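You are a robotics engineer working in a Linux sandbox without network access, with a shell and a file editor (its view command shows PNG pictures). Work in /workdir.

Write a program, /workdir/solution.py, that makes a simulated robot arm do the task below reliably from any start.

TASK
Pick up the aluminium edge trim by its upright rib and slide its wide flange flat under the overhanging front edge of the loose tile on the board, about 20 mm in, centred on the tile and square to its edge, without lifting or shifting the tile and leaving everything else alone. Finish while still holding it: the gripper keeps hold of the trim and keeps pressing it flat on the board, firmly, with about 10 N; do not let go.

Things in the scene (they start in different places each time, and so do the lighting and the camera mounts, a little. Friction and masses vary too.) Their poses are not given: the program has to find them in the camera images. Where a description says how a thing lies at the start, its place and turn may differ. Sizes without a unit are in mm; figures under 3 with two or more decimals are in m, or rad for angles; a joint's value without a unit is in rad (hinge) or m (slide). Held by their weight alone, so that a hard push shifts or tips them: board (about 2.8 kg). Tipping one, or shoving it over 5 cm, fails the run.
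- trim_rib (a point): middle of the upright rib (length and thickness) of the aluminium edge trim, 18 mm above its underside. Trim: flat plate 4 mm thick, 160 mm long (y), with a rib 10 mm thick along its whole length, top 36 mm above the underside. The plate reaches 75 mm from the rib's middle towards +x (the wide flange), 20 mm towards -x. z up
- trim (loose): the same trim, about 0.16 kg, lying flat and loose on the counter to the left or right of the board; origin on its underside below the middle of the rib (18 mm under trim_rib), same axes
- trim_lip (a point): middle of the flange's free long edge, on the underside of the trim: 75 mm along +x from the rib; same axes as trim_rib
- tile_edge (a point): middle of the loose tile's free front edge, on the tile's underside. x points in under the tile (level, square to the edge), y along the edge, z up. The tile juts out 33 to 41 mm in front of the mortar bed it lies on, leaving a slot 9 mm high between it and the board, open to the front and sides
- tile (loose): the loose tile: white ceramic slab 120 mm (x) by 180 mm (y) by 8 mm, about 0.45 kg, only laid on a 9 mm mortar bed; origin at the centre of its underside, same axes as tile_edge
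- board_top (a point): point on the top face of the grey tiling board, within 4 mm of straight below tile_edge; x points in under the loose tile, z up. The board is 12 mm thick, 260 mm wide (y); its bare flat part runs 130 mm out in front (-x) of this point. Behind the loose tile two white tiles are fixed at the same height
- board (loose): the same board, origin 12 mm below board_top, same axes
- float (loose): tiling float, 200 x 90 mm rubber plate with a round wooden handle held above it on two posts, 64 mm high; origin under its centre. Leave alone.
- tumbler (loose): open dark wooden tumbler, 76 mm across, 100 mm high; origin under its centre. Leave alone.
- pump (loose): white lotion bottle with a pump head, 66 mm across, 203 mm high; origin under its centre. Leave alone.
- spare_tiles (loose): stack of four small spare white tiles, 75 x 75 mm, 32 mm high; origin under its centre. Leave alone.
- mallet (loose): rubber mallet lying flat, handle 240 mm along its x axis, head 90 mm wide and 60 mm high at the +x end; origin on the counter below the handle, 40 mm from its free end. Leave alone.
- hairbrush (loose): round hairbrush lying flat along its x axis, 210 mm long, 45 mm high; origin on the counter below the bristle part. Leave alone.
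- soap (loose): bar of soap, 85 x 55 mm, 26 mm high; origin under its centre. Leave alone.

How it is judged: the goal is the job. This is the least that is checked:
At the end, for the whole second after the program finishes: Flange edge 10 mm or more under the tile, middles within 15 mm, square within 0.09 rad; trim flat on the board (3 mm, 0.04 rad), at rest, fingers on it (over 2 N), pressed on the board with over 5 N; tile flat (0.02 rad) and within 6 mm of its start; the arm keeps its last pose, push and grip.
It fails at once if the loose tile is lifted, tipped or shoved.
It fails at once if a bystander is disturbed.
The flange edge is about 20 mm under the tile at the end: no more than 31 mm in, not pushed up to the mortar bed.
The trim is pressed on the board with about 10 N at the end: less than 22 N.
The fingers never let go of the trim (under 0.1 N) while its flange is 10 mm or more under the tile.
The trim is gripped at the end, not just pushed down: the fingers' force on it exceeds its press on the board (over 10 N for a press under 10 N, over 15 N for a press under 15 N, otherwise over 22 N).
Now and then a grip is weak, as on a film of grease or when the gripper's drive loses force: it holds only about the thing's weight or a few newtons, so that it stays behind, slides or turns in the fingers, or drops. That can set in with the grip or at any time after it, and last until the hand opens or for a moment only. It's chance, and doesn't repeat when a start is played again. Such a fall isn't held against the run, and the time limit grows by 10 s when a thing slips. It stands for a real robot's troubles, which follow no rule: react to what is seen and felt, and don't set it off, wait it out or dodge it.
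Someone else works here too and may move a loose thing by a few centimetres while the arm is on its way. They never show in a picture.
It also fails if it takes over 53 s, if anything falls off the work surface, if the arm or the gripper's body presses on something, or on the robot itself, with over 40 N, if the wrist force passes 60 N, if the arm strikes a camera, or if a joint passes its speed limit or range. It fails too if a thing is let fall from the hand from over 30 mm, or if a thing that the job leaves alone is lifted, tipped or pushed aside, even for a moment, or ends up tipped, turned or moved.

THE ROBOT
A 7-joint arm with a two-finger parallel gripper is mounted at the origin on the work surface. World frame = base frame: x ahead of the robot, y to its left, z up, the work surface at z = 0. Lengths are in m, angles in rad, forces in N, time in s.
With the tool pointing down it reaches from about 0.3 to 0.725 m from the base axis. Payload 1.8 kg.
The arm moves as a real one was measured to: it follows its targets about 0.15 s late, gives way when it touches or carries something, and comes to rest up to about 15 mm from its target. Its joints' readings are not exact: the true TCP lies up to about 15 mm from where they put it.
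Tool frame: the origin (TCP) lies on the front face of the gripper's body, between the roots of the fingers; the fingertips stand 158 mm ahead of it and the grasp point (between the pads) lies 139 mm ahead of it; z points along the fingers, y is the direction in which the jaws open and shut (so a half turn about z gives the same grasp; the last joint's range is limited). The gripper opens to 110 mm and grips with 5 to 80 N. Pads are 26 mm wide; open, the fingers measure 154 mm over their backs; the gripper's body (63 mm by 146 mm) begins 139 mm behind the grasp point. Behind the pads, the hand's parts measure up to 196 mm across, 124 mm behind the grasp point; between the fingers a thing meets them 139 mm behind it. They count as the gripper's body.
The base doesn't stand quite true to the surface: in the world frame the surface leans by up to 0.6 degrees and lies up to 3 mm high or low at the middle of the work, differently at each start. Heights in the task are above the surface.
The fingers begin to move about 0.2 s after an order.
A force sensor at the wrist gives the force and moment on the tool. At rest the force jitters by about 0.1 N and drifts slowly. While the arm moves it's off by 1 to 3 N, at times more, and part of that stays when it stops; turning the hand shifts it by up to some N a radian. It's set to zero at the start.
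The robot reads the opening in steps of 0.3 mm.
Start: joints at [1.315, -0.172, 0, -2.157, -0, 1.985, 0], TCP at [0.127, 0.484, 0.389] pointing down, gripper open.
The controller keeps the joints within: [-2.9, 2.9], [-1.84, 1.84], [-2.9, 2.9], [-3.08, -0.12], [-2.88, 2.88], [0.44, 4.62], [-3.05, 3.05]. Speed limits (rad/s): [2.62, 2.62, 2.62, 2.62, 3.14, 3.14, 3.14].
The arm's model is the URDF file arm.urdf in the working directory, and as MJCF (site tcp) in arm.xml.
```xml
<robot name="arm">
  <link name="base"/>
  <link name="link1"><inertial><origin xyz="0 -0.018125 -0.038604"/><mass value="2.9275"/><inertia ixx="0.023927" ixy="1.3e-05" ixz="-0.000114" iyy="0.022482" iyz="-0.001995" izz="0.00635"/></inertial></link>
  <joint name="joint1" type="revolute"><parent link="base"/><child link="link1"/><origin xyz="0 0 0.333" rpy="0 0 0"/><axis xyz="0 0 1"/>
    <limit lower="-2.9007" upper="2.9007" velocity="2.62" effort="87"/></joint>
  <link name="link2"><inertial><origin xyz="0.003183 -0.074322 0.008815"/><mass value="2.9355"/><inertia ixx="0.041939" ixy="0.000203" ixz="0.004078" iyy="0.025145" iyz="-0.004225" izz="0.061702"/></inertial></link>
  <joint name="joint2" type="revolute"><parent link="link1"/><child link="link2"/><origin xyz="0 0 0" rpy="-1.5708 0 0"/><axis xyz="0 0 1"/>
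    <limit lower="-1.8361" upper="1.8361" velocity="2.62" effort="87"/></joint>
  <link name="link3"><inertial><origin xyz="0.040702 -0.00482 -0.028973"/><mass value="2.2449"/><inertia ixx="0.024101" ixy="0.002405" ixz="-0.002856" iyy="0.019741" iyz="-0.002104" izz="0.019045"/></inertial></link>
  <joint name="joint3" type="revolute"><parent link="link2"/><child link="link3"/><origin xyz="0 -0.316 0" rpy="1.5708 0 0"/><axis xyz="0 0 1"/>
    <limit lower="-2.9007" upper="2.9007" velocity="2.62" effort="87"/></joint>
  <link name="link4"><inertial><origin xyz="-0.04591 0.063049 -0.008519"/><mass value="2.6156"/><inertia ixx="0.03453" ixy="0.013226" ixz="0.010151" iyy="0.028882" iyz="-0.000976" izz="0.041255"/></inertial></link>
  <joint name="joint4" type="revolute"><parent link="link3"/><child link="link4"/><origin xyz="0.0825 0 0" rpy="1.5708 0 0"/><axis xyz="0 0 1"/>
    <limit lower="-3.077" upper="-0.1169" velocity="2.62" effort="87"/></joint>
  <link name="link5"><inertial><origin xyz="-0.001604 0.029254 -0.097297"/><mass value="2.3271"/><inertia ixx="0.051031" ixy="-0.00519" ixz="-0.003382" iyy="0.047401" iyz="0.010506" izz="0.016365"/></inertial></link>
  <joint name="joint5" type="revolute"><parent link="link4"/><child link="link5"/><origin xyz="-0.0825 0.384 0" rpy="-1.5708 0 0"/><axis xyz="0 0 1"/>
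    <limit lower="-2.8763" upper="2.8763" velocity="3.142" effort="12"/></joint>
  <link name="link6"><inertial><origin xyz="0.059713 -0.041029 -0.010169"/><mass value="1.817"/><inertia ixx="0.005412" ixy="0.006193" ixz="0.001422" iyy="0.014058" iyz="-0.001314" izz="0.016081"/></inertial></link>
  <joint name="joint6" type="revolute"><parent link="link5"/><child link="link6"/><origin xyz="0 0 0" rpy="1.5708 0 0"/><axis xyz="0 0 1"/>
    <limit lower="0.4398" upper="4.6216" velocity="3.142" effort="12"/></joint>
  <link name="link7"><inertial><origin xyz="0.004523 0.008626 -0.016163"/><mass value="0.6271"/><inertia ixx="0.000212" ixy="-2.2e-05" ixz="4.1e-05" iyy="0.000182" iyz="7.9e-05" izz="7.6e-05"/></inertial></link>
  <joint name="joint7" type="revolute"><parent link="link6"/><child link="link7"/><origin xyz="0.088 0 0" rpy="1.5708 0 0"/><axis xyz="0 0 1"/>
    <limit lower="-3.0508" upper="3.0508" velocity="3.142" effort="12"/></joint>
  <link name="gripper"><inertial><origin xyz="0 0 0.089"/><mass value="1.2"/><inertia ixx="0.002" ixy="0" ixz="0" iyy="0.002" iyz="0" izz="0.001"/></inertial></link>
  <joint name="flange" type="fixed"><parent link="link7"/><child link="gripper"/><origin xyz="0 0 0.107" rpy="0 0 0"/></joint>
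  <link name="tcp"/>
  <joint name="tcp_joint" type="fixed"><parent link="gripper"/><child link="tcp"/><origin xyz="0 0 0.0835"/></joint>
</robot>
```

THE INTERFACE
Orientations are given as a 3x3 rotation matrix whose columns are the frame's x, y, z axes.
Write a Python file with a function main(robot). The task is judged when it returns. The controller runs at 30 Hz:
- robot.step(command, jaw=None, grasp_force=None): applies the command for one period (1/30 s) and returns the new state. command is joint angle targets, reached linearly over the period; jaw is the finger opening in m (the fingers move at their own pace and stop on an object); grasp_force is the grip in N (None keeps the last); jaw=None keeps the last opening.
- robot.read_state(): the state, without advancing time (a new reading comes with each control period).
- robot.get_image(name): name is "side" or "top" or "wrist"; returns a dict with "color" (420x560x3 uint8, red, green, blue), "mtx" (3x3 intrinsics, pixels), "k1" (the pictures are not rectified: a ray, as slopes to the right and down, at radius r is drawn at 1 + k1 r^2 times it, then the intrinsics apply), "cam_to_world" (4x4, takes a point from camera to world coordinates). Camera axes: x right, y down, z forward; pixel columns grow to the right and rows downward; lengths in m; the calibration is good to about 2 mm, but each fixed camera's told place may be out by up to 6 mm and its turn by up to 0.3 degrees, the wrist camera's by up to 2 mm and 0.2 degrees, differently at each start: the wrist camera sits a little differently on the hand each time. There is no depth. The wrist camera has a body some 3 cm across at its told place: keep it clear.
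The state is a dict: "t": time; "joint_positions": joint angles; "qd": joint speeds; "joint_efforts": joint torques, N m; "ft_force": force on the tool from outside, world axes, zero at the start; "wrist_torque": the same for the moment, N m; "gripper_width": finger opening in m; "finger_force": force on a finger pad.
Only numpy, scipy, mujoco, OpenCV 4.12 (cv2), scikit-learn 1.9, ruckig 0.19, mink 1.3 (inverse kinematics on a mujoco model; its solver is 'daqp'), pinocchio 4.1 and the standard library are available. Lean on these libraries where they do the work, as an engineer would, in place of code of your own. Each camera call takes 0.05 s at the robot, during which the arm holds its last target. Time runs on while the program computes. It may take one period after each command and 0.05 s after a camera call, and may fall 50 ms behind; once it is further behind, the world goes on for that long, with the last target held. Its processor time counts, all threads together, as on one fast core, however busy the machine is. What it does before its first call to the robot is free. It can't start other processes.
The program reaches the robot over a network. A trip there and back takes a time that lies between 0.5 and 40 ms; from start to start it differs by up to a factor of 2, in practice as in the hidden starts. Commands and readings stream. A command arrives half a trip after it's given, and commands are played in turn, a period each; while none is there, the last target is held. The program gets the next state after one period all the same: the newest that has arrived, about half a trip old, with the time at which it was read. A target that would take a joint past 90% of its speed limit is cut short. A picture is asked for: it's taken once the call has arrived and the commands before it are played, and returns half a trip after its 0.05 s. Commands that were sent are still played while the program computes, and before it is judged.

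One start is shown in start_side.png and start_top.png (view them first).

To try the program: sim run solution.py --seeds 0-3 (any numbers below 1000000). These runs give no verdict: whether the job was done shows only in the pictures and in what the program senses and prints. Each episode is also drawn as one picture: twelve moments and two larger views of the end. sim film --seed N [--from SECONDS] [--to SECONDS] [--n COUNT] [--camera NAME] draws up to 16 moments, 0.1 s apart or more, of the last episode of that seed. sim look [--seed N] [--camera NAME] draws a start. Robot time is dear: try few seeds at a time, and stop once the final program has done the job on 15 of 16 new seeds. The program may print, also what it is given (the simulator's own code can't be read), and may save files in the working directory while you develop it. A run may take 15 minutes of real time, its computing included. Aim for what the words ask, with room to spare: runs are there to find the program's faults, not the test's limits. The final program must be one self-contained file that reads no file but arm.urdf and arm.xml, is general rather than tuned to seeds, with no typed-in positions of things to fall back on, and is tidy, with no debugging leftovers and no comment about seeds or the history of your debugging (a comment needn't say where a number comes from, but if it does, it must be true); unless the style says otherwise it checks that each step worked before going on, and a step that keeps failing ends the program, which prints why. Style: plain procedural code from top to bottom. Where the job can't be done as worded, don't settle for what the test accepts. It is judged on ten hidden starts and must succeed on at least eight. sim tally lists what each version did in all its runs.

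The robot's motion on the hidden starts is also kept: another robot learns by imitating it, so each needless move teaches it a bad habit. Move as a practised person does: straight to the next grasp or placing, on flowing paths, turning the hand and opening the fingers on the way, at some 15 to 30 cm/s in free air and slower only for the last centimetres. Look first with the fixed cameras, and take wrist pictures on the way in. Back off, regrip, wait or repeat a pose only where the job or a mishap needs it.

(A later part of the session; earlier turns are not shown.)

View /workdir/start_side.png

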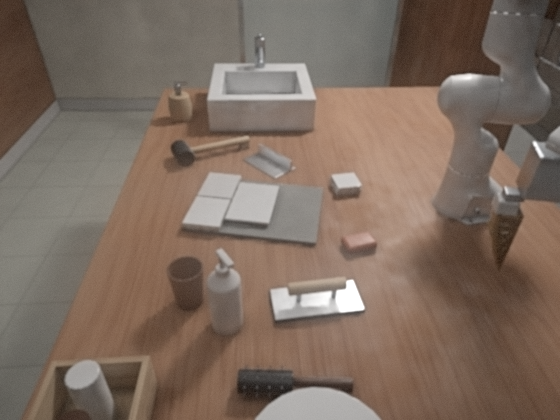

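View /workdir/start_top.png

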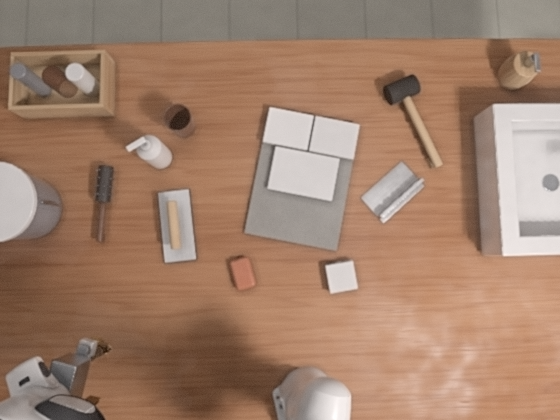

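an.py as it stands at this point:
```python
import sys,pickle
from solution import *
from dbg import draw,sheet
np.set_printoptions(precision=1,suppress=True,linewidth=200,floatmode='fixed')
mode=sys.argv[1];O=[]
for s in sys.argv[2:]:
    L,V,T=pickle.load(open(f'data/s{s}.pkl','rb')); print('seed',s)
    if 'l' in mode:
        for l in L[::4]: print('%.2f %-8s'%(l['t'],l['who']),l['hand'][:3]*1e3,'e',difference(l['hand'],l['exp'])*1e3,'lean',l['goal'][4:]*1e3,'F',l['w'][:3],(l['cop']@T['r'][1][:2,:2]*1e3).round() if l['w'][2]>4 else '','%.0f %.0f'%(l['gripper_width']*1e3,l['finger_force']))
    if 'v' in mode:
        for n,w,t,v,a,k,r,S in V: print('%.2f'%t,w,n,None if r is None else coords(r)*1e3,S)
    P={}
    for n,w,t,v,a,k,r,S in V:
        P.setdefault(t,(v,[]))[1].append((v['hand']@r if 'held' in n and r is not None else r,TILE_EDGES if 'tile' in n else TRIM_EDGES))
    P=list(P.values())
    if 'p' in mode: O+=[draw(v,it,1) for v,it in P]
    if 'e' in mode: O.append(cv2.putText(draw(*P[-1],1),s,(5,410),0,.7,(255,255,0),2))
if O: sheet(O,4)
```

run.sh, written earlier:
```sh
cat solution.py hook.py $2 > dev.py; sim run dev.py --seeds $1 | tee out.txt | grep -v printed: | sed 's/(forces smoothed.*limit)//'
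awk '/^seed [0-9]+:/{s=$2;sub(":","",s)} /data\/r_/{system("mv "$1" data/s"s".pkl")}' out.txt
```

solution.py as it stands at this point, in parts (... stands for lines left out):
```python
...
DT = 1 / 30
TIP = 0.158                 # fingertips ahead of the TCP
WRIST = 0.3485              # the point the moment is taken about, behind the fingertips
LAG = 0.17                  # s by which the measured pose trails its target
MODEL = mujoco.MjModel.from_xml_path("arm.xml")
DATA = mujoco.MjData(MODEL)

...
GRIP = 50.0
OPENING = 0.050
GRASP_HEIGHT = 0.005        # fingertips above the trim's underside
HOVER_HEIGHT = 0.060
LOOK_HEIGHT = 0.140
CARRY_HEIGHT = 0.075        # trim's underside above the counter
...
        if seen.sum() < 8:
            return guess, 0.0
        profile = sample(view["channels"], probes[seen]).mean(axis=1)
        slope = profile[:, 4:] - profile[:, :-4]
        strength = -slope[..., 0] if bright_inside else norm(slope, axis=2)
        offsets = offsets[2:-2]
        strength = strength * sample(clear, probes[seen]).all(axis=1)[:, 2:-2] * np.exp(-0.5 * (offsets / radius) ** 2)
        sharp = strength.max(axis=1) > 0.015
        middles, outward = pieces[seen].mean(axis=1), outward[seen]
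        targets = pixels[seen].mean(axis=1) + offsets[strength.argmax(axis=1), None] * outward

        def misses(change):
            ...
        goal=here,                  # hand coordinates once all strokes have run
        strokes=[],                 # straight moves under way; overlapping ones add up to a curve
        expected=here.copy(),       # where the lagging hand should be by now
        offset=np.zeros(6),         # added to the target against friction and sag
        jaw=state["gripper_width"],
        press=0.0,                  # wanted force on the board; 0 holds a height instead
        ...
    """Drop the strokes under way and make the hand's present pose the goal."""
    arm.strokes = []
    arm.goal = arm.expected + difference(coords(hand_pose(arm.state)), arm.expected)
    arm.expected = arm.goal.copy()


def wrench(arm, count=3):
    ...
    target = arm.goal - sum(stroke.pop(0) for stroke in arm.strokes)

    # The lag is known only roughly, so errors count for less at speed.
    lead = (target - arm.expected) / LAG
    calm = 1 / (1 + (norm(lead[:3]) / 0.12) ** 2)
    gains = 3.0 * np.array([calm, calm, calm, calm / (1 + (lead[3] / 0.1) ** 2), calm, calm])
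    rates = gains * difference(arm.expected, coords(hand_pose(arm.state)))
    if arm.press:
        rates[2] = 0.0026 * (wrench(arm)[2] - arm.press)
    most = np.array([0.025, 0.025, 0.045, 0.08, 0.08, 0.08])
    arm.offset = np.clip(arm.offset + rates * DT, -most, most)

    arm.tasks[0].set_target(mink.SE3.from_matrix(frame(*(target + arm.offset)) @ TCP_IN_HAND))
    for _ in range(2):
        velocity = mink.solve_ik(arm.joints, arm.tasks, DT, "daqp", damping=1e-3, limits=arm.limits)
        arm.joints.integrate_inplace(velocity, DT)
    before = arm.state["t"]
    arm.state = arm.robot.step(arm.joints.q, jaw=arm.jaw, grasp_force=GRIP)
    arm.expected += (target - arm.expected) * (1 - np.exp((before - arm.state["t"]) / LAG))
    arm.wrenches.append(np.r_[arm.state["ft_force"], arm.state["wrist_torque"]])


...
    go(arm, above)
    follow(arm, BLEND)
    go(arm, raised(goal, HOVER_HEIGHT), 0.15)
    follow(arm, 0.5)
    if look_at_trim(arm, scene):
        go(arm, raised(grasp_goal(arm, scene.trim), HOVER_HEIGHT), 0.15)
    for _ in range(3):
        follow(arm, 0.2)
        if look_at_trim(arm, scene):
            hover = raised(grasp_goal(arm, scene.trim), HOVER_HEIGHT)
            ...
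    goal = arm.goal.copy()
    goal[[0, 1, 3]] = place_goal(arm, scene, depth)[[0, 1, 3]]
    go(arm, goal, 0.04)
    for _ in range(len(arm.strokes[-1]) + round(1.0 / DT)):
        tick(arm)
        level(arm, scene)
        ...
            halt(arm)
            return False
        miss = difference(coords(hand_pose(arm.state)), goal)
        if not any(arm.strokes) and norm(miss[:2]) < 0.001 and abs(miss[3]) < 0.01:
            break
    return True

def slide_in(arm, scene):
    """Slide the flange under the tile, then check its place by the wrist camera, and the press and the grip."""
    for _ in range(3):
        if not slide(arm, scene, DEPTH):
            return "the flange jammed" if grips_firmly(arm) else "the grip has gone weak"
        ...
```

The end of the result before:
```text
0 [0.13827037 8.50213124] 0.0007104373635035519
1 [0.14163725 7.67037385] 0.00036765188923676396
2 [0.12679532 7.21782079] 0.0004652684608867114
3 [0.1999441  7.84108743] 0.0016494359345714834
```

```bash
cd /workdir; python - <<'E'
s=open('solution.py').read()
def R(a,b):
    global s
    assert s.count(a)==1,a; s=s.replace(a,b)
R('LAG = 0.17                  # s by which the measured pose trails its target\n','''LAG = np.array([0.14, 0.14, 0.14, 0.2, 0.14, 0.14])     # s by which the hand's coordinates trail their targets
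BANDWIDTH = 7.5             # rad/s of that second-order response
''')
R('''        offset=np.zeros(6),''','''        pace=np.zeros(6),           # and how fast it should be moving
        offset=np.zeros(6),''')
R('''    lead = (target - arm.expected) / LAG
    calm = 1 / (1 + (norm(lead[:3]) / 0.12) ** 2)
    gains = 3.0 * np.array([calm, calm, calm, calm / (1 + (lead[3] / 0.1) ** 2), calm, calm])
    rates = gains * difference(arm.expected, coords(hand_pose(arm.state)))
    if arm.press:
        rates[2] = 0.0026 * (wrench(arm)[2] - arm.press)
''','''    error = difference(arm.expected, coords(hand_pose(arm.state))) / (1 + (norm(arm.pace[:3]) / 0.15) ** 2)
    error[3] /= 1 + (arm.pace[3] / 0.2) ** 2
    rates = 2.5 * error
    if arm.press:
        # The force sets the height. The board's friction damps the rest, which allows a stiffer hold.
        rates[2], error[2] = 0.003 * (wrench(arm)[2] - arm.press), 0.0
    stiffening = (0.8 if arm.press else 0.3) * error
''')
R('frame(*(target + arm.offset))','frame(*(target + arm.offset + stiffening))')
R('''    arm.expected += (target - arm.expected) * (1 - np.exp((before - arm.state["t"]) / LAG))
''','''    for _ in range(round((arm.state["t"] - before) / (DT / 4))):
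        arm.pace += BANDWIDTH ** 2 * (target - arm.expected - LAG * arm.pace) * DT / 4
        arm.expected += arm.pace * DT / 4
''')
R('''    arm.expected = arm.goal.copy()
''','''    arm.expected, arm.pace = arm.goal.copy(), np.zeros(6)
''')
R('''        slope = profile[:, 4:] - profile[:, :-4]
        strength = -slope[..., 0] if bright_inside else norm(slope, axis=2)
''','''        slope = profile[:, 4:] - profile[:, :-4]
        if bright_inside:
            # Favour the fall from the brightest level over the one into the shadow below it.
            strength = -slope[..., 0] * np.exp(1.5 * (profile[:, :-4, 0] - profile[..., :1].max(axis=1)))
        else:
            strength = norm(slope, axis=2)
''')
R('HOVER_HEIGHT = 0.060','HOVER_HEIGHT = 0.050')
R('''    follow(arm, 0.5)
    if look''','''    follow(arm, 0.6)
    if look''')
R('''    for _ in range(3):
        follow(arm, 0.2)''','''    for _ in range(3):
        follow(arm, 0.25)''')
R('round(1.0 / DT)):','round(0.5 / DT)):')
R('norm(miss[:2]) < 0.001 and','norm(miss[:2]) < 0.002 and norm(arm.pace[:2]) < 0.005 and')
open('solution.py','w').write(s)
E
bash run.sh 3-8; python an.py l 7; python an.py ve 3 4 5 6 7 8
```

View /workdir/m.png

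```text
seed 3: ran (35.37 s, 0.82 s of it while the program computed)
  peaks : {'wrist_N': 13.97, 'joint_speed': 0.45}; upsets: ['trim was moved 25 mm at 2.6 s']
    Attempt 1, at 12.5 s: the trim does not settle in its place under the tile.
    Attempt 2, at 18.8 s: the trim is not where it was expected.
    Attempt 3, at 24.0 s: the fingers got no firm grip on the rib.
    Attempt 4, at 28.2 s: the fingers got no firm grip on the rib.
    Attempt 5, at 33.7 s: the fingers got no firm grip on the rib.
    Giving up after 5 attempts.
    data/r_389897.pkl
seed 4: ran (24.5 s, 0.05 s of it while the program computed)
  peaks : {'wrist_N': 11.3, 'joint_speed': 0.55}
    Attempt 1, at 12.0 s: the trim does not settle in its place under the tile.
    Done: flange 22.8 mm in, +0.0 mm off centre, -0.001 rad off square, pressed with 9.9 N, gripped with 51 N.
    data/r_387577.pkl
seed 5: ran (43.22 s, 0.05 s of it while the program computed)
  peaks : {'wrist_N': 16.33, 'joint_speed': 0.44}
    Attempt 1, at 13.4 s: the trim does not settle in its place under the tile.
    Attempt 2, at 21.8 s: the trim does not settle in its place under the tile.
    Attempt 3, at 29.9 s: the trim does not settle in its place under the tile.
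    Done: flange 22.4 mm in, +0.5 mm off centre, -0.003 rad off square, pressed with 11.2 N, gripped with 50 N.
    data/r_388874.pkl
seed 6: ran (12.09 s)
  peaks : {'wrist_N': 10.49, 'joint_speed': 0.3}
    Done: flange 21.9 mm in, +1.5 mm off centre, -0.001 rad off square, pressed with 10.8 N, gripped with 51 N.
    data/r_425235.pkl
seed 7: ran (13.83 s)
  peaks : {'wrist_N': 11.87, 'joint_speed': 0.54}
    Done: flange 22.4 mm in, +0.7 mm off centre, +0.002 rad off square, pressed with 11.5 N, gripped with 51 N.
    data/r_369319.pkl
seed 8: ran (13.33 s)
  peaks : {'wrist_N': 11.78, 'joint_speed': 0.34}; upsets: ['trim was moved 16 mm at 3.5 s']
    Done: flange 21.5 mm in, +0.4 mm off centre, +0.002 rad off square, pressed with 10.5 N, gripped with 50 N.
    data/r_415242.pkl
seed 3 drawn, picture: /workdir/pics/film_15_3.png
seed 4 drawn, picture: /workdir/pics/film_15_4.png
seed 5 drawn, picture: /workdir/pics/film_15_5.png
seed 6 drawn, picture: /workdir/pics/film_15_6.png
seed 7 drawn, picture: /workdir/pics/film_15_7.png
seed 8 drawn, picture: /workdir/pics/film_15_8.png
6 run
seed 7
0.13 approach [126.5 483.9 229.9] e [-0.0  0.0 -0.0  0.0 -0.0  0.0] lean [0.0 0.0] F [-0.0 -0.0 -0.0]  110 0
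0.27 approach [126.5 483.8 229.8] e [-0.3  0.1 -0.0  1.6 -0.2  0.0] lean [0.0 0.0] F [-0.0 -0.0  0.1]  110 0
0.40 approach [127.1 483.6 229.3] e [-2.7  0.7  0.1 16.1 -1.1  0.3] lean [0.0 0.0] F [-0.5  0.1  0.0]  84 0
0.53 approach [136.3 480.3 227.7] e [-3.8  0.6  0.7 26.1 -4.3  1.5] lean [0.0 0.0] F [-1.9  0.6  0.4]  53 0
0.67 approach [159.1 470.7 223.5] e [ -1.6  -2.7   0.9  23.7 -11.9   5.3] lean [0.0 0.0] F [-1.7  0.4 -0.5]  50 0
0.80 approach [190.2 459.9 217.2] e [ -0.0  -4.5   1.0  18.3 -13.3   7.7] lean [0.0 0.0] F [-0.7 -0.3 -0.4]  50 0
0.93 approach [221.9 450.0 210.0] e [ -1.7  -4.1   1.0  18.1 -10.9   7.8] lean [0.0 0.0] F [-0.3 -0.3 -0.2]  50 0
1.07 approach [252.0 440.3 202.2] e [-5.1 -3.6  0.4 22.1 -7.5  6.6] lean [0.0 0.0] F [-0.5 -0.8  0.1]  50 0
1.20 approach [281.9 429.5 194.1] e [-7.3 -4.5 -0.8 25.5 -3.2  4.2] lean [0.0 0.0] F [ 0.2 -0.2 -0.4]  50 0
1.33 approach [312.8 419.3 187.8] e [-7.5 -5.2 -0.4 27.3  0.3  1.5] lean [0.0 0.0] F [-0.3 -0.5 -0.2]  50 0
1.47 approach [344.2 410.1 182.3] e [-6.9 -4.9  0.7 28.1  2.2 -0.9] lean [0.0 0.0] F [ 0.2 -0.4 -0.1]  50 0
1.60 approach [375.5 401.0 175.7] e [-6.5 -4.5  0.8 28.4  2.1 -1.9] lean [0.0 0.0] F [-0.3 -1.6  0.5]  50 0
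1.73 approach [406.7 391.8 168.6] e [-6.4 -4.3  0.4 28.6  1.1 -2.3] lean [0.0 0.0] F [-0.6 -1.0  0.6]  50 0
1.87 approach [437.9 382.4 161.8] e [-6.3 -4.1  0.3 28.7  0.2 -2.8] lean [0.0 0.0] F [-0.8 -1.5  0.3]  50 0
2.00 approach [469.3 373.3 155.2] e [-5.4 -3.8  1.0 26.6  0.4 -4.8] lean [0.0 0.0] F [ 0.9  0.0 -0.6]  50 0
2.13 approach [496.7 364.8 145.5] e [-4.1 -4.4  2.1 23.2 -1.6 -3.9] lean [0.0 0.0] F [ 0.7 -0.8  0.4]  50 0
2.33 approach [518.4 358.7 118.1] e [-3.9 -3.9 -1.6 28.3 -9.2  4.7] lean [0.0 0.0] F [ 0.6 -0.8 -0.5]  50 0
2.46 approach [522.5 360.5 101.3] e [ -3.8  -1.1  -1.7  31.9 -11.4   7.0] lean [0.0 0.0] F [-0.1  0.0 -0.0]  50 0
2.59 approach [526.5 361.4  87.2] e [ -2.0  -0.8  -0.0  29.0 -10.4   5.0] lean [0.0 0.0] F [-1.0 -0.2  0.1]  50 0
2.77 grasp    [534.8 359.7  72.0] e [ 2.4 -3.4  0.8 16.0 -8.9  2.1] lean [0.0 0.0] F [ 0.2 -0.3 -0.4]  50 0
2.91 grasp    [537.1 360.5  64.5] e [ 3.0 -2.9  1.2 10.1 -8.3  1.1] lean [0.0 0.0] F [-0.2 -0.3  0.0]  50 0
3.04 grasp    [536.7 362.7  56.3] e [ 2.2 -0.7  1.0  6.9 -7.7  2.2] lean [0.0 0.0] F [-0.7 -0.2  0.4]  50 0
3.17 grasp    [537.0 364.1  45.6] e [ 3.0  0.5  0.0  5.1 -7.4  3.0] lean [0.0 0.0] F [-0.2 -0.1  0.2]  50 0
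3.31 grasp    [536.9 364.3  33.7] e [ 3.4  0.6 -1.2  3.7 -6.5  3.3] lean [0.0 0.0] F [-0.2 -0.3  0.0]  50 0
3.44 grasp    [536.1 364.1  22.8] e [ 2.9  0.2 -1.4  2.3 -5.2  3.0] lean [0.0 0.0] F [-0.6  0.0  0.4]  50 0
3.58 grasp    [535.5 364.0  15.0] e [ 2.4  0.0 -1.5  1.4 -3.6  2.1] lean [0.0 0.0] F [-0.7  0.2 -0.5]  50 0
3.71 grasp    [535.6 364.4  13.3] e [ 2.4  0.4 -0.6  1.1 -2.2  0.9] lean [0.0 0.0] F [-0.9 -0.4  0.6]  50 0
3.84 grasp    [535.5 364.8  13.3] e [ 2.3  0.8 -1.1  0.7 -1.3  1.0] lean [0.0 0.0] F [-1.1 -0.6  1.1]  41 1
3.98 grasp    [536.4 366.0  13.7] e [ 3.2  2.0 -2.0  0.7  1.5 -2.1] lean [0.0 0.0] F [-0.4 -0.2  1.3]  26 1
4.11 grasp    [536.5 366.2  13.9] e [ 3.3  2.2 -2.6  0.7  2.3 -2.8] lean [0.0 0.0] F [-0.6  0.0  1.0]  10 2
4.29 carry    [536.4 366.1  14.3] e [ 3.2  2.1 -2.5  0.7  2.5 -3.1] lean [0.0 0.0] F [-0.4 -0.0  0.5]  8 50
4.42 carry    [536.3 366.0  14.4] e [ 3.1  2.1 -3.5  0.6  2.5 -3.1] lean [0.0 0.0] F [-0.4 -0.0 -1.0]  8 50
4.56 carry    [537.1 366.6  17.6] e [ 3.9  2.6 -7.3  0.1  5.0 -6.6] lean [0.0 0.0] F [-0.9 -0.2 -3.3]  8 50
4.69 carry    [541.4 369.6  33.6] e [  8.2   5.7  -7.0  -0.4  15.4 -21.4] lean [0.0 0.0] F [-0.4  0.1 -3.6]  8 50
4.83 carry    [540.0 368.9  59.3] e [  6.8   4.9  -1.6  -1.0  17.6 -23.7] lean [0.0 0.0] F [-0.7  0.5 -2.1]  8 50
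4.96 carry    [535.8 366.2  80.5] e [  2.7   2.7   3.4  -4.4  15.4 -19.5] lean [0.0 0.0] F [-0.9 -0.2 -0.1]  8 50
5.09 carry    [532.5 363.8  85.6] e [ -0.4   3.3   1.8 -25.7  10.5 -12.0] lean [0.0 0.0] F [-0.6  0.5 -0.4]  8 50
5.22 carry    [530.2 356.2  80.4] e [ -1.7   4.6  -3.2 -37.9   3.5  -1.8] lean [0.0 0.0] F [-1.0  1.0 -1.8]  8 50
5.36 carry    [531.5 338.7  75.6] e [  1.5   3.2  -5.5 -39.7  -3.7   9.5] lean [0.0 0.0] F [-0.7  0.7 -3.0]  8 50
5.49 carry    [531.2 314.1  76.3] e [  3.6   0.2  -3.0 -39.7  -8.6  18.9] lean [0.0 0.0] F [ 0.4  0.6 -2.5]  8 50
5.62 carry    [525.4 289.3  79.8] e [  0.4  -1.1   1.0 -42.4 -12.5  28.0] lean [0.0 0.0] F [ 0.3 -0.0 -2.6]  8 50
5.76 carry    [519.2 267.4  81.5] e [ -3.2   0.1   2.6 -45.7 -12.0  29.8] lean [0.0 0.0] F [-0.7  0.1 -1.9]  8 50
5.89 carry    [515.8 245.8  80.5] e [ -4.2   0.7   1.3 -48.3  -9.0  26.3] lean [0.0 0.0] F [-1.1  0.3 -1.2]  8 50
6.03 carry    [514.0 223.3  79.3] e [ -3.5  -0.1  -0.2 -49.8  -6.2  22.7] lean [0.0 0.0] F [-0.5 -0.0 -2.2]  8 50
6.16 carry    [512.3 201.2  79.2] e [ -2.8  -0.8  -0.3 -50.3  -3.9  19.7] lean [0.0 0.0] F [-0.1  0.1 -2.4]  8 50
6.29 carry    [509.9 179.7  79.7] e [ -2.8  -0.7   0.3 -50.0  -2.1  17.2] lean [0.0 0.0] F [-0.7  0.7 -1.4]  8 50
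6.42 carry    [507.1 158.2  80.0] e [ -3.2  -0.5   0.6 -49.7  -0.7  15.4] lean [0.0 0.0] F [-0.1  0.8 -1.6]  8 50
6.56 carry    [504.5 136.3  79.9] e [ -3.4  -0.6   0.6 -49.4   0.5  14.0] lean [0.0 0.0] F [-0.3  0.9 -1.7]  8 50
6.69 carry    [502.0 114.5  79.8] e [ -3.4  -1.0   0.4 -47.6   1.4  12.9] lean [0.0 0.0] F [ 0.2  0.0 -1.6]  8 50
6.88 carry    [499.0  89.1  80.0] e [ -3.8  -2.2   0.6 -47.8   2.5  10.9] lean [0.0 0.0] F [-0.0 -1.8 -0.4]  8 50
7.01 carry    [497.9  81.6  80.1] e [ -4.3   0.9   2.1 -47.9   3.2   7.9] lean [0.0 0.0] F [-0.4 -0.3  0.4]  8 50
7.14 carry    [497.8  75.1  76.4] e [ -4.9   0.5   4.6 -42.0   4.0   2.6] lean [0.0 0.0] F [0.3 0.1 0.5]  8 50
7.28 carry    [496.5  71.3  65.9] e [ -6.9  -1.8   5.8 -38.9   4.3  -0.9] lean [0.0 0.0] F [ 0.0 -0.8  1.0]  8 50
7.46 set_down [497.2  72.2  44.9] e [ -6.6  -2.4   2.0 -25.7   3.6  -0.1] lean [0.0 0.0] F [-0.2  0.0 -0.3]  8 50
7.59 set_down [498.6  72.7  35.8] e [ -5.2  -2.8  -0.7 -17.4   3.5  -0.7] lean [0.0 0.0] F [ 0.1 -0.0 -1.2]  8 50
7.72 set_down [500.2  73.5  35.4] e [ -3.3  -2.3   1.4 -10.9   4.0  -3.5] lean [0.0 0.0] F [ 0.1  0.2 -0.6]  8 50
7.86 set_down [501.4  74.6  36.0] e [-2.0 -1.0  2.6 -6.4  4.4 -5.3] lean [0.0 0.0] F [ 0.0 -0.2  0.5]  8 50
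7.99 set_down [502.1  75.9  34.2] e [-1.2  0.6  0.6 -3.2  4.3 -2.9] lean [0.0 0.0] F [-0.1 -0.1  0.8]  8 50
8.12 set_down [501.9  76.0  29.5] e [-1.4  0.9 -4.6 -3.3  3.7  0.9] lean [0.0 0.0] F [-0.2 -0.1  0.4]  8 50
8.26 set_down [502.3  76.1  24.5] e [-1.0  0.9 -9.8 -3.3  3.6  1.2] lean [0.0 0.0] F [-0.2 -0.2  0.6]  8 50
8.39 set_down [504.2  76.3  23.0] e [  0.9   1.1 -11.3  -3.3   4.3  -3.8] lean [-0.1 -0.4] F [-1.1 -0.3  4.7] [ 65.0 -24.0] 8 51
8.53 set_down [504.3  76.3  22.7] e [  1.0   1.1 -11.6  -3.3   4.6  -3.5] lean [-1.5 -1.7] F [-1.4  0.0  6.1] [ 68.0 -26.0] 8 51
8.66 set_down [504.4  76.1  22.4] e [  1.0   0.9 -11.8  -1.8   4.5  -2.5] lean [-2.3 -3.2] F [-1.8  0.4  7.5] [ 64.0 -13.0] 8 51
8.79 set_down [504.6  75.9  22.0] e [  1.3   0.6 -12.2   0.9   3.8  -1.8] lean [-2.6 -4.7] F [-2.3  0.2  9.1] [59.0  1.0] 8 51
8.97 slide_in [504.8  75.8  22.0] e [  1.4   0.6 -12.2   2.7   3.5  -0.1] lean [-2.8 -5.8] F [-2.4  0.2  9.6] [49.0  2.0] 8 51
9.11 slide_in [504.8  75.7  22.0] e [  1.2   0.6 -12.2   3.6   3.1   0.5] lean [-2.9 -6.5] F [-2.7  0.4 10.5] [46.0  0.0] 8 51
9.24 slide_in [505.3  75.7  22.0] e [ -0.6   0.8 -12.2   4.5   2.7  -0.4] lean [-3.0 -7.0] F [-2.9  0.1 10.3] [45.0  6.0] 8 51
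9.38 slide_in [507.0  75.7  22.1] e [ -3.6   1.5 -12.1   5.5   2.4  -2.9] lean [-3.0 -7.5] F [-3.3 -0.5  9.7] [53.0 13.0] 8 51
9.51 slide_in [513.7  75.5  22.2] e [ -2.7   2.1 -12.0   3.6   2.9  -6.9] lean [-3.1 -8.8] F [-3.3 -0.2  9.0] [47.0 12.0] 8 51
9.64 slide_in [523.8  74.4  22.3] e [  1.5   1.8 -11.9  -0.9   3.6 -12.9] lean [-3.1 -8.8] F [-3.2  0.6 12.5] [ -6.0 -15.0] 8 51
9.78 slide_in [530.6  73.4  22.4] e [  2.8   1.6 -11.9  -3.8   3.7 -16.4] lean [-2.9 -7.1] F [-3.4  0.1 13.4] [-23.0  -4.0] 8 51
9.91 slide_in [533.7  72.8  22.4] e [  0.5   1.8 -11.8  -4.7   2.4 -12.8] lean [-2.6 -5.3] F [-3.3  0.1 11.3] [-9.0  0.0] 8 51
10.04 slide_in [539.7  71.8  22.5] e [  1.5   1.4 -11.7  -4.1   1.8 -13.4] lean [-2.5 -4.5] F [-2.9  0.5  9.7] [10.0 -5.0] 8 51
10.18 slide_in [545.8  70.3  22.5] e [  3.9   0.4 -11.7  -2.6   1.1 -12.4] lean [-2.5 -4.3] F [-2.7  0.3 11.0] [9.0 7.0] 8 51
10.31 slide_in [546.9  70.0  22.5] e [  3.7   0.4 -11.7  -2.2   0.6  -9.5] lean [-2.5 -4.2] F [-2.3 -0.3 11.4] [24.0  5.0] 8 51
10.44 slide_in [546.9  70.0  22.5] e [  4.0   0.3 -11.7  -2.2   0.5  -9.4] lean [-2.5 -4.2] F [-2.1 -0.4 11.1] [33.0  7.0] 8 51
10.57 slide_in [546.8  70.0  22.5] e [  4.6   0.2 -11.8  -2.0   0.6  -9.1] lean [-2.5 -4.2] F [-1.5 -0.4 10.7] [33.0  8.0] 8 51
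10.77 slide_in [546.8  70.0  22.4] e [  5.1   0.2 -11.8  -1.7   0.6  -8.8] lean [-2.5 -4.2] F [-0.6 -0.2 10.2] [27.0  8.0] 8 51
10.90 slide_in [546.8  70.0  22.4] e [  5.0   0.3 -11.8  -0.7   0.6  -8.7] lean [-2.5 -4.2] F [-0.1 -0.1  9.9] [32.0  6.0] 8 51
11.03 slide_in [546.7  70.0  22.4] e [  4.9   0.5 -11.8   0.7   0.5  -8.6] lean [-2.5 -4.2] F [ 0.5 -0.1  9.4] [33.0  7.0] 8 51
11.17 slide_in [546.7  70.0  22.4] e [  4.8   0.5 -11.8   1.5   0.5  -8.5] lean [-2.5 -4.2] F [1.1 0.0 9.1] [36.0  5.0] 8 51
11.30 slide_in [546.7  70.0  22.4] e [  4.7   0.6 -11.8   1.8   0.5  -8.4] lean [-2.5 -4.2] F [1.6 0.1 9.2] [34.0  6.0] 8 51
11.48 slide_in [546.6  69.9  22.4] e [  4.7   0.5 -11.8   1.9   0.5  -8.2] lean [-2.5 -4.2] F [2.1 0.1 9.6] [31.0  7.0] 8 51
11.62 slide_in [546.5  69.9  22.3] e [  4.7   0.5 -11.9   1.8   0.5  -8.0] lean [-2.5 -4.2] F [2.4 0.1 9.9] [28.0  8.0] 8 51
11.75 slide_in [546.4  69.9  22.3] e [  4.7   0.5 -11.9   1.6   0.4  -7.6] lean [-2.5 -4.2] F [ 2.7  0.1 10.9] [23.0  8.0] 8 51
11.88 slide_in [546.3  69.9  22.3] e [  4.6   0.5 -11.9   1.5   0.4  -7.3] lean [-2.5 -4.2] F [ 2.9  0.2 11.6] [24.0  7.0] 8 51
12.02 slide_in [546.2  69.9  22.2] e [  4.5   0.5 -12.0   1.5   0.3  -7.0] lean [-2.5 -4.2] F [ 3.1  0.3 12.2] [22.0  5.0] 8 51
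12.20 slide_in [546.1  69.8  22.2] e [  4.4   0.5 -12.0   1.5   0.3  -6.7] lean [-2.5 -4.2] F [ 3.4  0.2 13.0] [19.0  7.0] 8 51
12.33 slide_in [545.7  69.8  22.2] e [  4.0   0.4 -12.0   1.5   0.1  -5.6] lean [-2.5 -4.2] F [ 3.5  0.3 12.6] [19.0  6.0] 8 51
12.47 slide_in [544.2  69.5  22.2] e [  2.5   0.1 -12.0   1.4  -0.4  -1.5] lean [-2.5 -4.3] F [ 2.7  0.2 11.6] [41.0 12.0] 8 51
seed 3
3.50 approach locate_trim [ 396.4 -269.8    0.8 -694.0  -18.1   -3.5] [1.0, 1.0]
3.92 approach locate_trim [ 397.2 -269.0    1.3 -690.8   -6.0   10.1] [0.83, 0.83]
5.47 grasp locate_held_trim [    2.4    -0.5    -3.5 -1570.4     0.8     4.0] [0.86]
7.16 carry locate_held_trim [    2.4    -0.1    -4.9 -1570.4     1.3    12.9] [0.86]
7.16 carry locate_tile [636.2 -85.3  16.8  52.6  -0.0   0.0] [1.0]
7.84 set_down locate_held_trim [    2.3     0.1    -4.4 -1566.3     0.5   -10.9] [0.86]
7.84 set_down locate_tile [636.6 -84.4  18.7  53.4  -0.0   0.0] [1.0]
9.19 set_down locate_held_trim [    1.8    -0.5    -4.6 -1569.9    -0.6     2.6] [0.86]
9.19 set_down locate_tile [636.2 -83.5  18.8  56.3  -0.0   0.0] [1.0]
10.92 slide_in locate_held_trim [    2.0    -0.4    -4.6 -1567.4    -0.3     2.6] [0.73]
10.92 slide_in locate_tile [636.5 -83.9  18.6  53.8  -0.0   0.0] [1.0]
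11.67 slide_in locate_held_trim [    2.1    -0.2    -4.6 -1566.2    -0.1     2.7] [0.67]
11.67 slide_in locate_tile [636.3 -83.9  18.5  52.6  -0.0   0.0] [1.0]
12.38 slide_in locate_held_trim [    2.1    -0.2    -4.6 -1565.9     0.2     2.8] [0.73]
12.38 slide_in locate_tile [636.3 -83.8  18.3  54.2  -0.0   0.0] [1.0]
14.57 recover locate_trim [  611.6   -85.2    33.0 -3087.4    13.2  -164.2] [0.84, 0.86]
17.82 approach locate_trim [ 549.5  -90.2  -18.4   44.6   21.6 -307.5] [0.97, 0.64]
18.54 approach locate_trim None [0.4, 0.44]
18.82 approach locate_trim None [0.41, 0.4]
18.82 approach locate_trim None [0.42, 0.53]
18.82 recover locate_trim None [0.49, 0.47]
20.24 recover locate_trim [ 498.4  -91.2  -14.2   24.2    6.6 -284.4] [0.85, 0.85, 0.57, 0.76, 0.7, 0.59, 0.46, 0.7, 0.33, 0.32, 0.7, 0.43, 0.33, 0.48, 0.63, 0.52]
21.46 approach locate_trim [ 493.5  -96.0    4.7   34.0    7.4 -268.0] [0.79, 0.79]
21.88 approach locate_trim [ 495.7  -93.6    1.3   49.7  108.2 -247.3] [0.74, 0.74]
24.29 recover locate_trim [ 511.1 -143.5   -5.0   43.3   35.7 -229.7] [0.68, 0.73]
25.57 approach locate_trim [ 504.1  -94.5    2.8   40.8   35.5 -243.7] [0.86, 0.82]
26.12 approach locate_trim [ 505.8  -92.7    2.0   42.2   79.5 -263.9] [0.87, 0.87]
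28.55 recover locate_trim None [0.65, 0.62]
30.03 recover locate_trim [ 507.8  -98.4   11.0   24.1   18.6 -279.7] [0.74, 0.72, 0.35, 0.56, 0.74, 0.51, 0.5, 0.5, 0.63, 0.59, 0.59, 0.5, 0.65, 0.48, 0.37, 0.57]
31.14 approach locate_trim [ 507.6  -97.7    6.1   33.1   50.8 -248.7] [0.81, 0.61]
31.56 approach locate_trim [ 509.7  -94.8    0.9   45.3  100.9 -254.3] [0.89, 0.92]
34.01 recover locate_trim [ 525.4  -91.2   -3.3   49.4   60.2 -236.0] [0.79, 0.6]
seed 4
2.32 approach locate_trim [  577.3   258.8     8.4 -2353.6   -12.5   -21.4] [1.0, 1.0]
2.73 approach locate_trim [  576.7   259.6     7.9 -2353.4   -12.1   -25.9] [1.0, 0.38]
4.28 grasp locate_held_trim [   -3.6    -0.5    -4.2 -1569.7     1.1     3.2] [1.0]
6.64 carry locate_held_trim [   -3.6    -0.1    -4.7 -1570.1     1.3    -3.5] [0.89]
6.64 carry locate_tile [ 622.6  -41.3   21.4 -250.1   -0.0    0.0] [0.93]
7.29 set_down locate_held_trim [   -3.6     0.1    -4.5 -1570.2     1.2     0.7] [1.0]
7.29 set_down locate_tile [ 623.4  -41.6   20.0 -248.0   -0.0    0.0] [0.96]
8.78 set_down locate_held_trim [   -4.3    -0.2    -5.1 -1569.6     1.2     6.7] [0.94]
8.78 set_down locate_tile [ 622.9  -40.8   20.0 -248.7   -0.0    0.0] [1.0]
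10.49 slide_in locate_held_trim [   -4.3    -0.1    -5.1 -1569.2     1.1     6.8] [0.83]
10.49 slide_in locate_tile [ 623.0  -42.0   19.8 -245.6   -0.0    0.0] [0.95]
11.28 slide_in locate_held_trim [   -4.3    -0.1    -5.1 -1568.8     0.9     6.8] [0.92]
11.28 slide_in locate_tile [ 623.0  -42.0   19.6 -244.7   -0.0    0.0] [1.0]
11.96 slide_in locate_held_trim [   -4.3    -0.2    -5.1 -1568.6     0.8     6.9] [0.83]
11.96 slide_in locate_tile [ 622.9  -42.1   19.4 -242.6   -0.0    0.0] [0.9]
14.14 recover locate_trim [ 606.6  -39.5   17.8 2903.5   25.1   31.4] [0.78, 0.9]
17.29 approach locate_trim [ 530.5  -24.5   17.8 -247.6  -22.5   -5.7] [0.94, 0.7]
18.02 approach locate_trim [ 530.9  -21.9   18.0 -245.5  -26.9  -18.7] [0.83, 0.78]
19.57 grasp locate_held_trim [  -2.1   -0.5   -5.7 1571.3    0.2  -15.7] [0.94]
20.08 set_down locate_held_trim [  -2.1   -0.5   -5.6 1570.8    0.1  -22.4] [0.88]
20.08 set_down locate_tile [ 620.5  -39.3   18.6 -246.9   -0.0    0.0] [0.92]
21.40 set_down locate_held_trim [  -2.1   -0.3   -4.9 1570.2   -0.4  -20.6] [0.88]
21.40 set_down locate_tile [ 619.8  -39.5   18.6 -245.5   -0.0    0.0] [1.0]
23.12 slide_in locate_held_trim [  -2.1   -0.3   -4.9 1569.7   -0.5  -20.6] [0.75]
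23.12 slide_in locate_tile [ 621.4  -40.2   19.3 -250.6   -0.0    0.0] [0.9]
seed 5
3.72 approach locate_trim [  561.5  -295.2     2.2 -2122.3    -7.3    -5.3] [1.0, 1.0]
4.14 approach locate_trim [  561.3  -294.5     1.8 -2122.3   -12.2    -8.3] [1.0, 1.0]
5.69 grasp locate_held_trim [   -2.8    -1.0    -3.9 -1571.3    -2.4    -1.2] [0.94]
8.18 carry locate_held_trim [   -2.8    -0.9    -5.4 -1571.3    -2.6    -8.7] [0.94]
8.18 carry locate_tile [ 618.4  130.7   17.4 -130.2   -0.0    0.0] [1.0]
8.86 set_down locate_held_trim [   -2.9    -1.0    -6.0 -1570.8    -0.7    -7.4] [1.0]
8.86 set_down locate_tile [ 618.4  132.6   17.7 -130.4   -0.0    0.0] [1.0]
10.11 set_down locate_held_trim [   -2.9    -1.1    -6.1 -1572.0    -0.9    -5.0] [0.94]
10.11 set_down locate_tile [ 617.5  133.3   17.8 -129.3   -0.0    0.0] [1.0]
11.82 slide_in locate_held_trim [   -2.8    -1.1    -6.1 -1572.6    -0.1    -5.0] [0.92]
11.82 slide_in locate_tile [ 617.0  132.5   18.1 -128.5   -0.0    0.0] [1.0]
12.62 slide_in locate_held_trim [   -2.8    -1.1    -6.1 -1572.6     0.0    -5.0] [0.92]
12.62 slide_in locate_tile [ 616.6  132.5   18.4 -131.2   -0.0    0.0] [0.95]
13.33 slide_in locate_held_trim [   -2.8    -1.1    -6.1 -1572.6     0.3    -5.0] [0.83]
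13.33 slide_in locate_tile [ 616.0  132.4   18.7 -129.4   -0.0    0.0] [1.0]
15.52 recover locate_trim [ 520.8  143.4   15.0 -129.6   -3.1   -4.1] [0.84, 0.59]
16.53 grasp locate_held_trim [   -2.2    -1.0    -5.6 -1569.3     1.4     2.8] [0.94]
17.08 set_down locate_held_trim [   -2.3    -0.8    -5.9 -1572.0     1.2     4.7] [0.94]
17.08 set_down locate_tile [ 617.0  133.5   19.6 -131.9   -0.0    0.0] [1.0]
18.50 set_down locate_held_trim [   -2.2    -1.1    -5.2 -1574.6     0.6    -0.5] [1.0]
18.50 set_down locate_tile [ 616.6  133.4   19.6 -131.1   -0.0    0.0] [1.0]
20.23 slide_in locate_held_trim [   -2.2    -0.7    -5.2 -1574.5    -0.3    -0.3] [0.83]
20.23 slide_in locate_tile [ 616.1  132.8   19.7 -130.4   -0.0    0.0] [0.95]
20.98 slide_in locate_held_trim [   -2.2    -0.8    -5.2 -1575.2    -0.2    -0.3] [0.92]
20.98 slide_in locate_tile [ 615.6  132.6   19.8 -130.7   -0.0    0.0] [1.0]
21.73 slide_in locate_held_trim [   -2.2    -0.9    -5.2 -1573.2    -0.4    -0.2] [0.83]
21.73 slide_in locate_tile [ 615.5  132.6   19.9 -130.3   -0.0    0.0] [0.95]
23.91 recover locate_trim [ 520.7  144.1   14.3 -130.4  -11.1  -20.2] [0.86, 0.55]
24.59 grasp locate_held_trim [   -2.3    -0.9    -5.3 -1569.9    -2.4     0.2] [0.94]
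25.14 set_down locate_held_trim [   -2.3    -0.8    -5.7 -1571.9    -2.7     3.5] [0.89]
25.14 set_down locate_tile [ 617.1  133.5   19.3 -130.4   -0.0    0.0] [1.0]
26.60 set_down locate_held_trim [   -2.2    -1.2    -5.3 -1573.1    -2.0    -2.7] [1.0]
26.60 set_down locate_tile [ 616.7  133.4   19.3 -131.2   -0.0    0.0] [1.0]
28.32 slide_in locate_held_trim [   -2.3    -1.0    -5.3 -1573.5    -2.1    -2.7] [0.92]
28.32 slide_in locate_tile [ 616.3  132.7   19.4 -130.3   -0.0    0.0] [0.95]
29.07 slide_in locate_held_trim [   -2.2    -0.8    -5.3 -1573.8    -2.7    -2.6] [0.83]
29.07 slide_in locate_tile [ 615.8  132.7   19.6 -130.9   -0.0    0.0] [0.95]
29.75 slide_in locate_held_trim [   -2.2    -1.1    -5.3 -1573.6    -2.1    -2.6] [0.92]
29.75 slide_in locate_tile [ 615.5  132.6   19.7 -130.2   -0.0    0.0] [1.0]
32.00 recover locate_trim [ 610.0  132.6   -3.8 3016.9   15.4    9.0] [0.81, 0.86]
35.05 approach locate_trim [ 519.7  138.6   11.8 -134.8   47.9  193.1] [0.81, 0.7]
35.84 approach locate_trim [ 521.2  139.8   22.0 -126.1   70.5  229.9] [0.82, 0.82]
37.26 grasp locate_held_trim [  -2.6    4.1    1.9 1573.3    4.1  -19.1] [0.95]
37.91 carry locate_held_trim [  -2.4   -0.4    0.6 1565.8    8.3  -14.3] [0.88]
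37.91 carry locate_tile [ 616.0  129.6   17.5 -127.3   -0.0    0.0] [1.0]
38.76 set_down locate_held_trim [  -2.3   -0.9   -7.7 1570.2    8.9  -25.5] [0.88]
38.76 set_down locate_tile [ 615.8  131.9   18.5 -133.6   -0.0    0.0] [1.0]
40.11 set_down locate_held_trim [  -3.3   -0.7   -9.5 1563.8   12.4  -22.3] [1.0]
40.11 set_down locate_tile [ 615.0  132.0   18.5 -129.4   -0.0    0.0] [1.0]
41.83 slide_in locate_held_trim [  -3.2   -0.3   -9.5 1563.3   12.9  -22.2] [0.83]
41.83 slide_in locate_tile [ 615.4  131.3   18.5 -129.8   -0.0    0.0] [1.0]
seed 6
3.13 approach locate_trim [ 461.4 -169.6   10.4  -63.1    7.5    4.1] [1.0, 1.0]
3.55 approach locate_trim [ 462.1 -168.7    9.7  -63.7   -0.1    5.5] [1.0, 0.95]
5.11 grasp locate_held_trim [    3.0    -0.5    -1.7 -1571.3     1.0    18.8] [0.95]
6.86 carry locate_held_trim [    2.5    -0.5    -2.1 -1571.8     2.7    25.6] [0.95]
6.86 carry locate_tile [639.0  65.1  20.5 -69.8  -0.0   0.0] [0.97]
7.51 set_down locate_held_trim [    2.4    -0.5    -1.9 -1571.6     4.4    24.8] [1.0]
7.51 set_down locate_tile [637.3  65.7  22.3 -58.1  -0.0   0.0] [0.75]
9.03 set_down locate_held_trim [    2.4    -0.6    -1.6 -1572.1     4.2    20.8] [1.0]
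9.03 set_down locate_tile [635.3  67.4  22.4 -71.0  -0.0   0.0] [0.87]
10.71 slide_in locate_held_trim [    2.4    -0.5    -1.6 -1571.8     4.2    20.9] [0.93]
10.71 slide_in locate_tile [637.2  66.2  22.5 -68.7  -0.0   0.0] [0.9]
seed 7
2.17 approach locate_trim [  533.8   363.2    11.7 -2610.9    -2.3   -30.6] [1.0, 1.0]
2.59 approach locate_trim [  533.2   364.0    11.4 -2608.5    -2.9   -32.6] [1.0, 1.0]
4.14 grasp locate_held_trim [   -2.1     0.0    -3.4 -1568.2     1.4    -6.9] [0.94]
6.72 carry locate_held_trim [   -2.1     0.1    -4.9 -1568.1     0.9   -10.4] [1.0]
6.72 carry locate_tile [ 596.9   57.9   21.5 -165.2   -0.0    0.0] [1.0]
7.38 set_down locate_held_trim [   -2.1     0.2    -4.1 -1568.8     0.7   -13.8] [1.0]
7.38 set_down locate_tile [ 596.5   57.9   20.9 -161.1   -0.0    0.0] [1.0]
8.89 set_down locate_held_trim [   -2.3    -0.2    -3.9 -1567.3    -0.4   -17.9] [1.0]
8.89 set_down locate_tile [ 596.0   58.8   21.0 -159.9   -0.0    0.0] [1.0]
10.61 slide_in locate_held_trim [   -2.3    -0.1    -3.9 -1566.5    -0.5   -17.8] [0.92]
10.61 slide_in locate_tile [ 595.9   58.2   21.1 -162.6   -0.0    0.0] [1.0]
11.37 slide_in locate_held_trim [   -2.3    -0.0    -3.9 -1566.1    -0.4   -17.7] [0.92]
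11.37 slide_in locate_tile [ 595.6   58.2   21.1 -162.0   -0.0    0.0] [1.0]
12.05 slide_in locate_held_trim [   -2.3    -0.1    -4.0 -1565.6    -0.4   -17.6] [0.92]
12.05 slide_in locate_tile [ 595.4   58.1   21.1 -162.3   -0.0    0.0] [1.0]
seed 8
3.87 approach locate_trim [ 419.6 -387.5    8.6  916.4  -44.5   -9.5] [1.0, 1.0]
4.29 approach locate_trim [ 420.5 -386.2    7.8  916.1  -41.9   -6.0] [0.93, 0.77]
5.84 grasp locate_held_trim [  -2.4   -0.1   -3.4 1567.3    0.0   -6.0] [0.88]
8.26 carry locate_held_trim [  -2.4   -0.1   -3.4 1568.3   -0.0   -3.1] [0.94]
8.26 carry locate_tile [612.8  60.3  15.9 158.5  -0.0   0.0] [0.86]
8.97 set_down locate_held_trim [  -2.3    0.1   -4.2 1569.7    1.2    3.8] [0.89]
8.97 set_down locate_tile [612.2  60.4  16.5 172.6  -0.0   0.0] [0.89]
10.22 set_down locate_held_trim [  -2.2    0.3   -3.9 1568.6    0.9   -5.7] [0.83]
10.22 set_down locate_tile [611.3  60.9  16.5 176.8  -0.0   0.0] [1.0]
11.95 slide_in locate_held_trim [  -2.3    0.3   -3.9 1567.9    0.8   -5.6] [0.75]
11.95 slide_in locate_tile [614.1  60.7  16.8 177.0  -0.0   0.0] [0.84]
```

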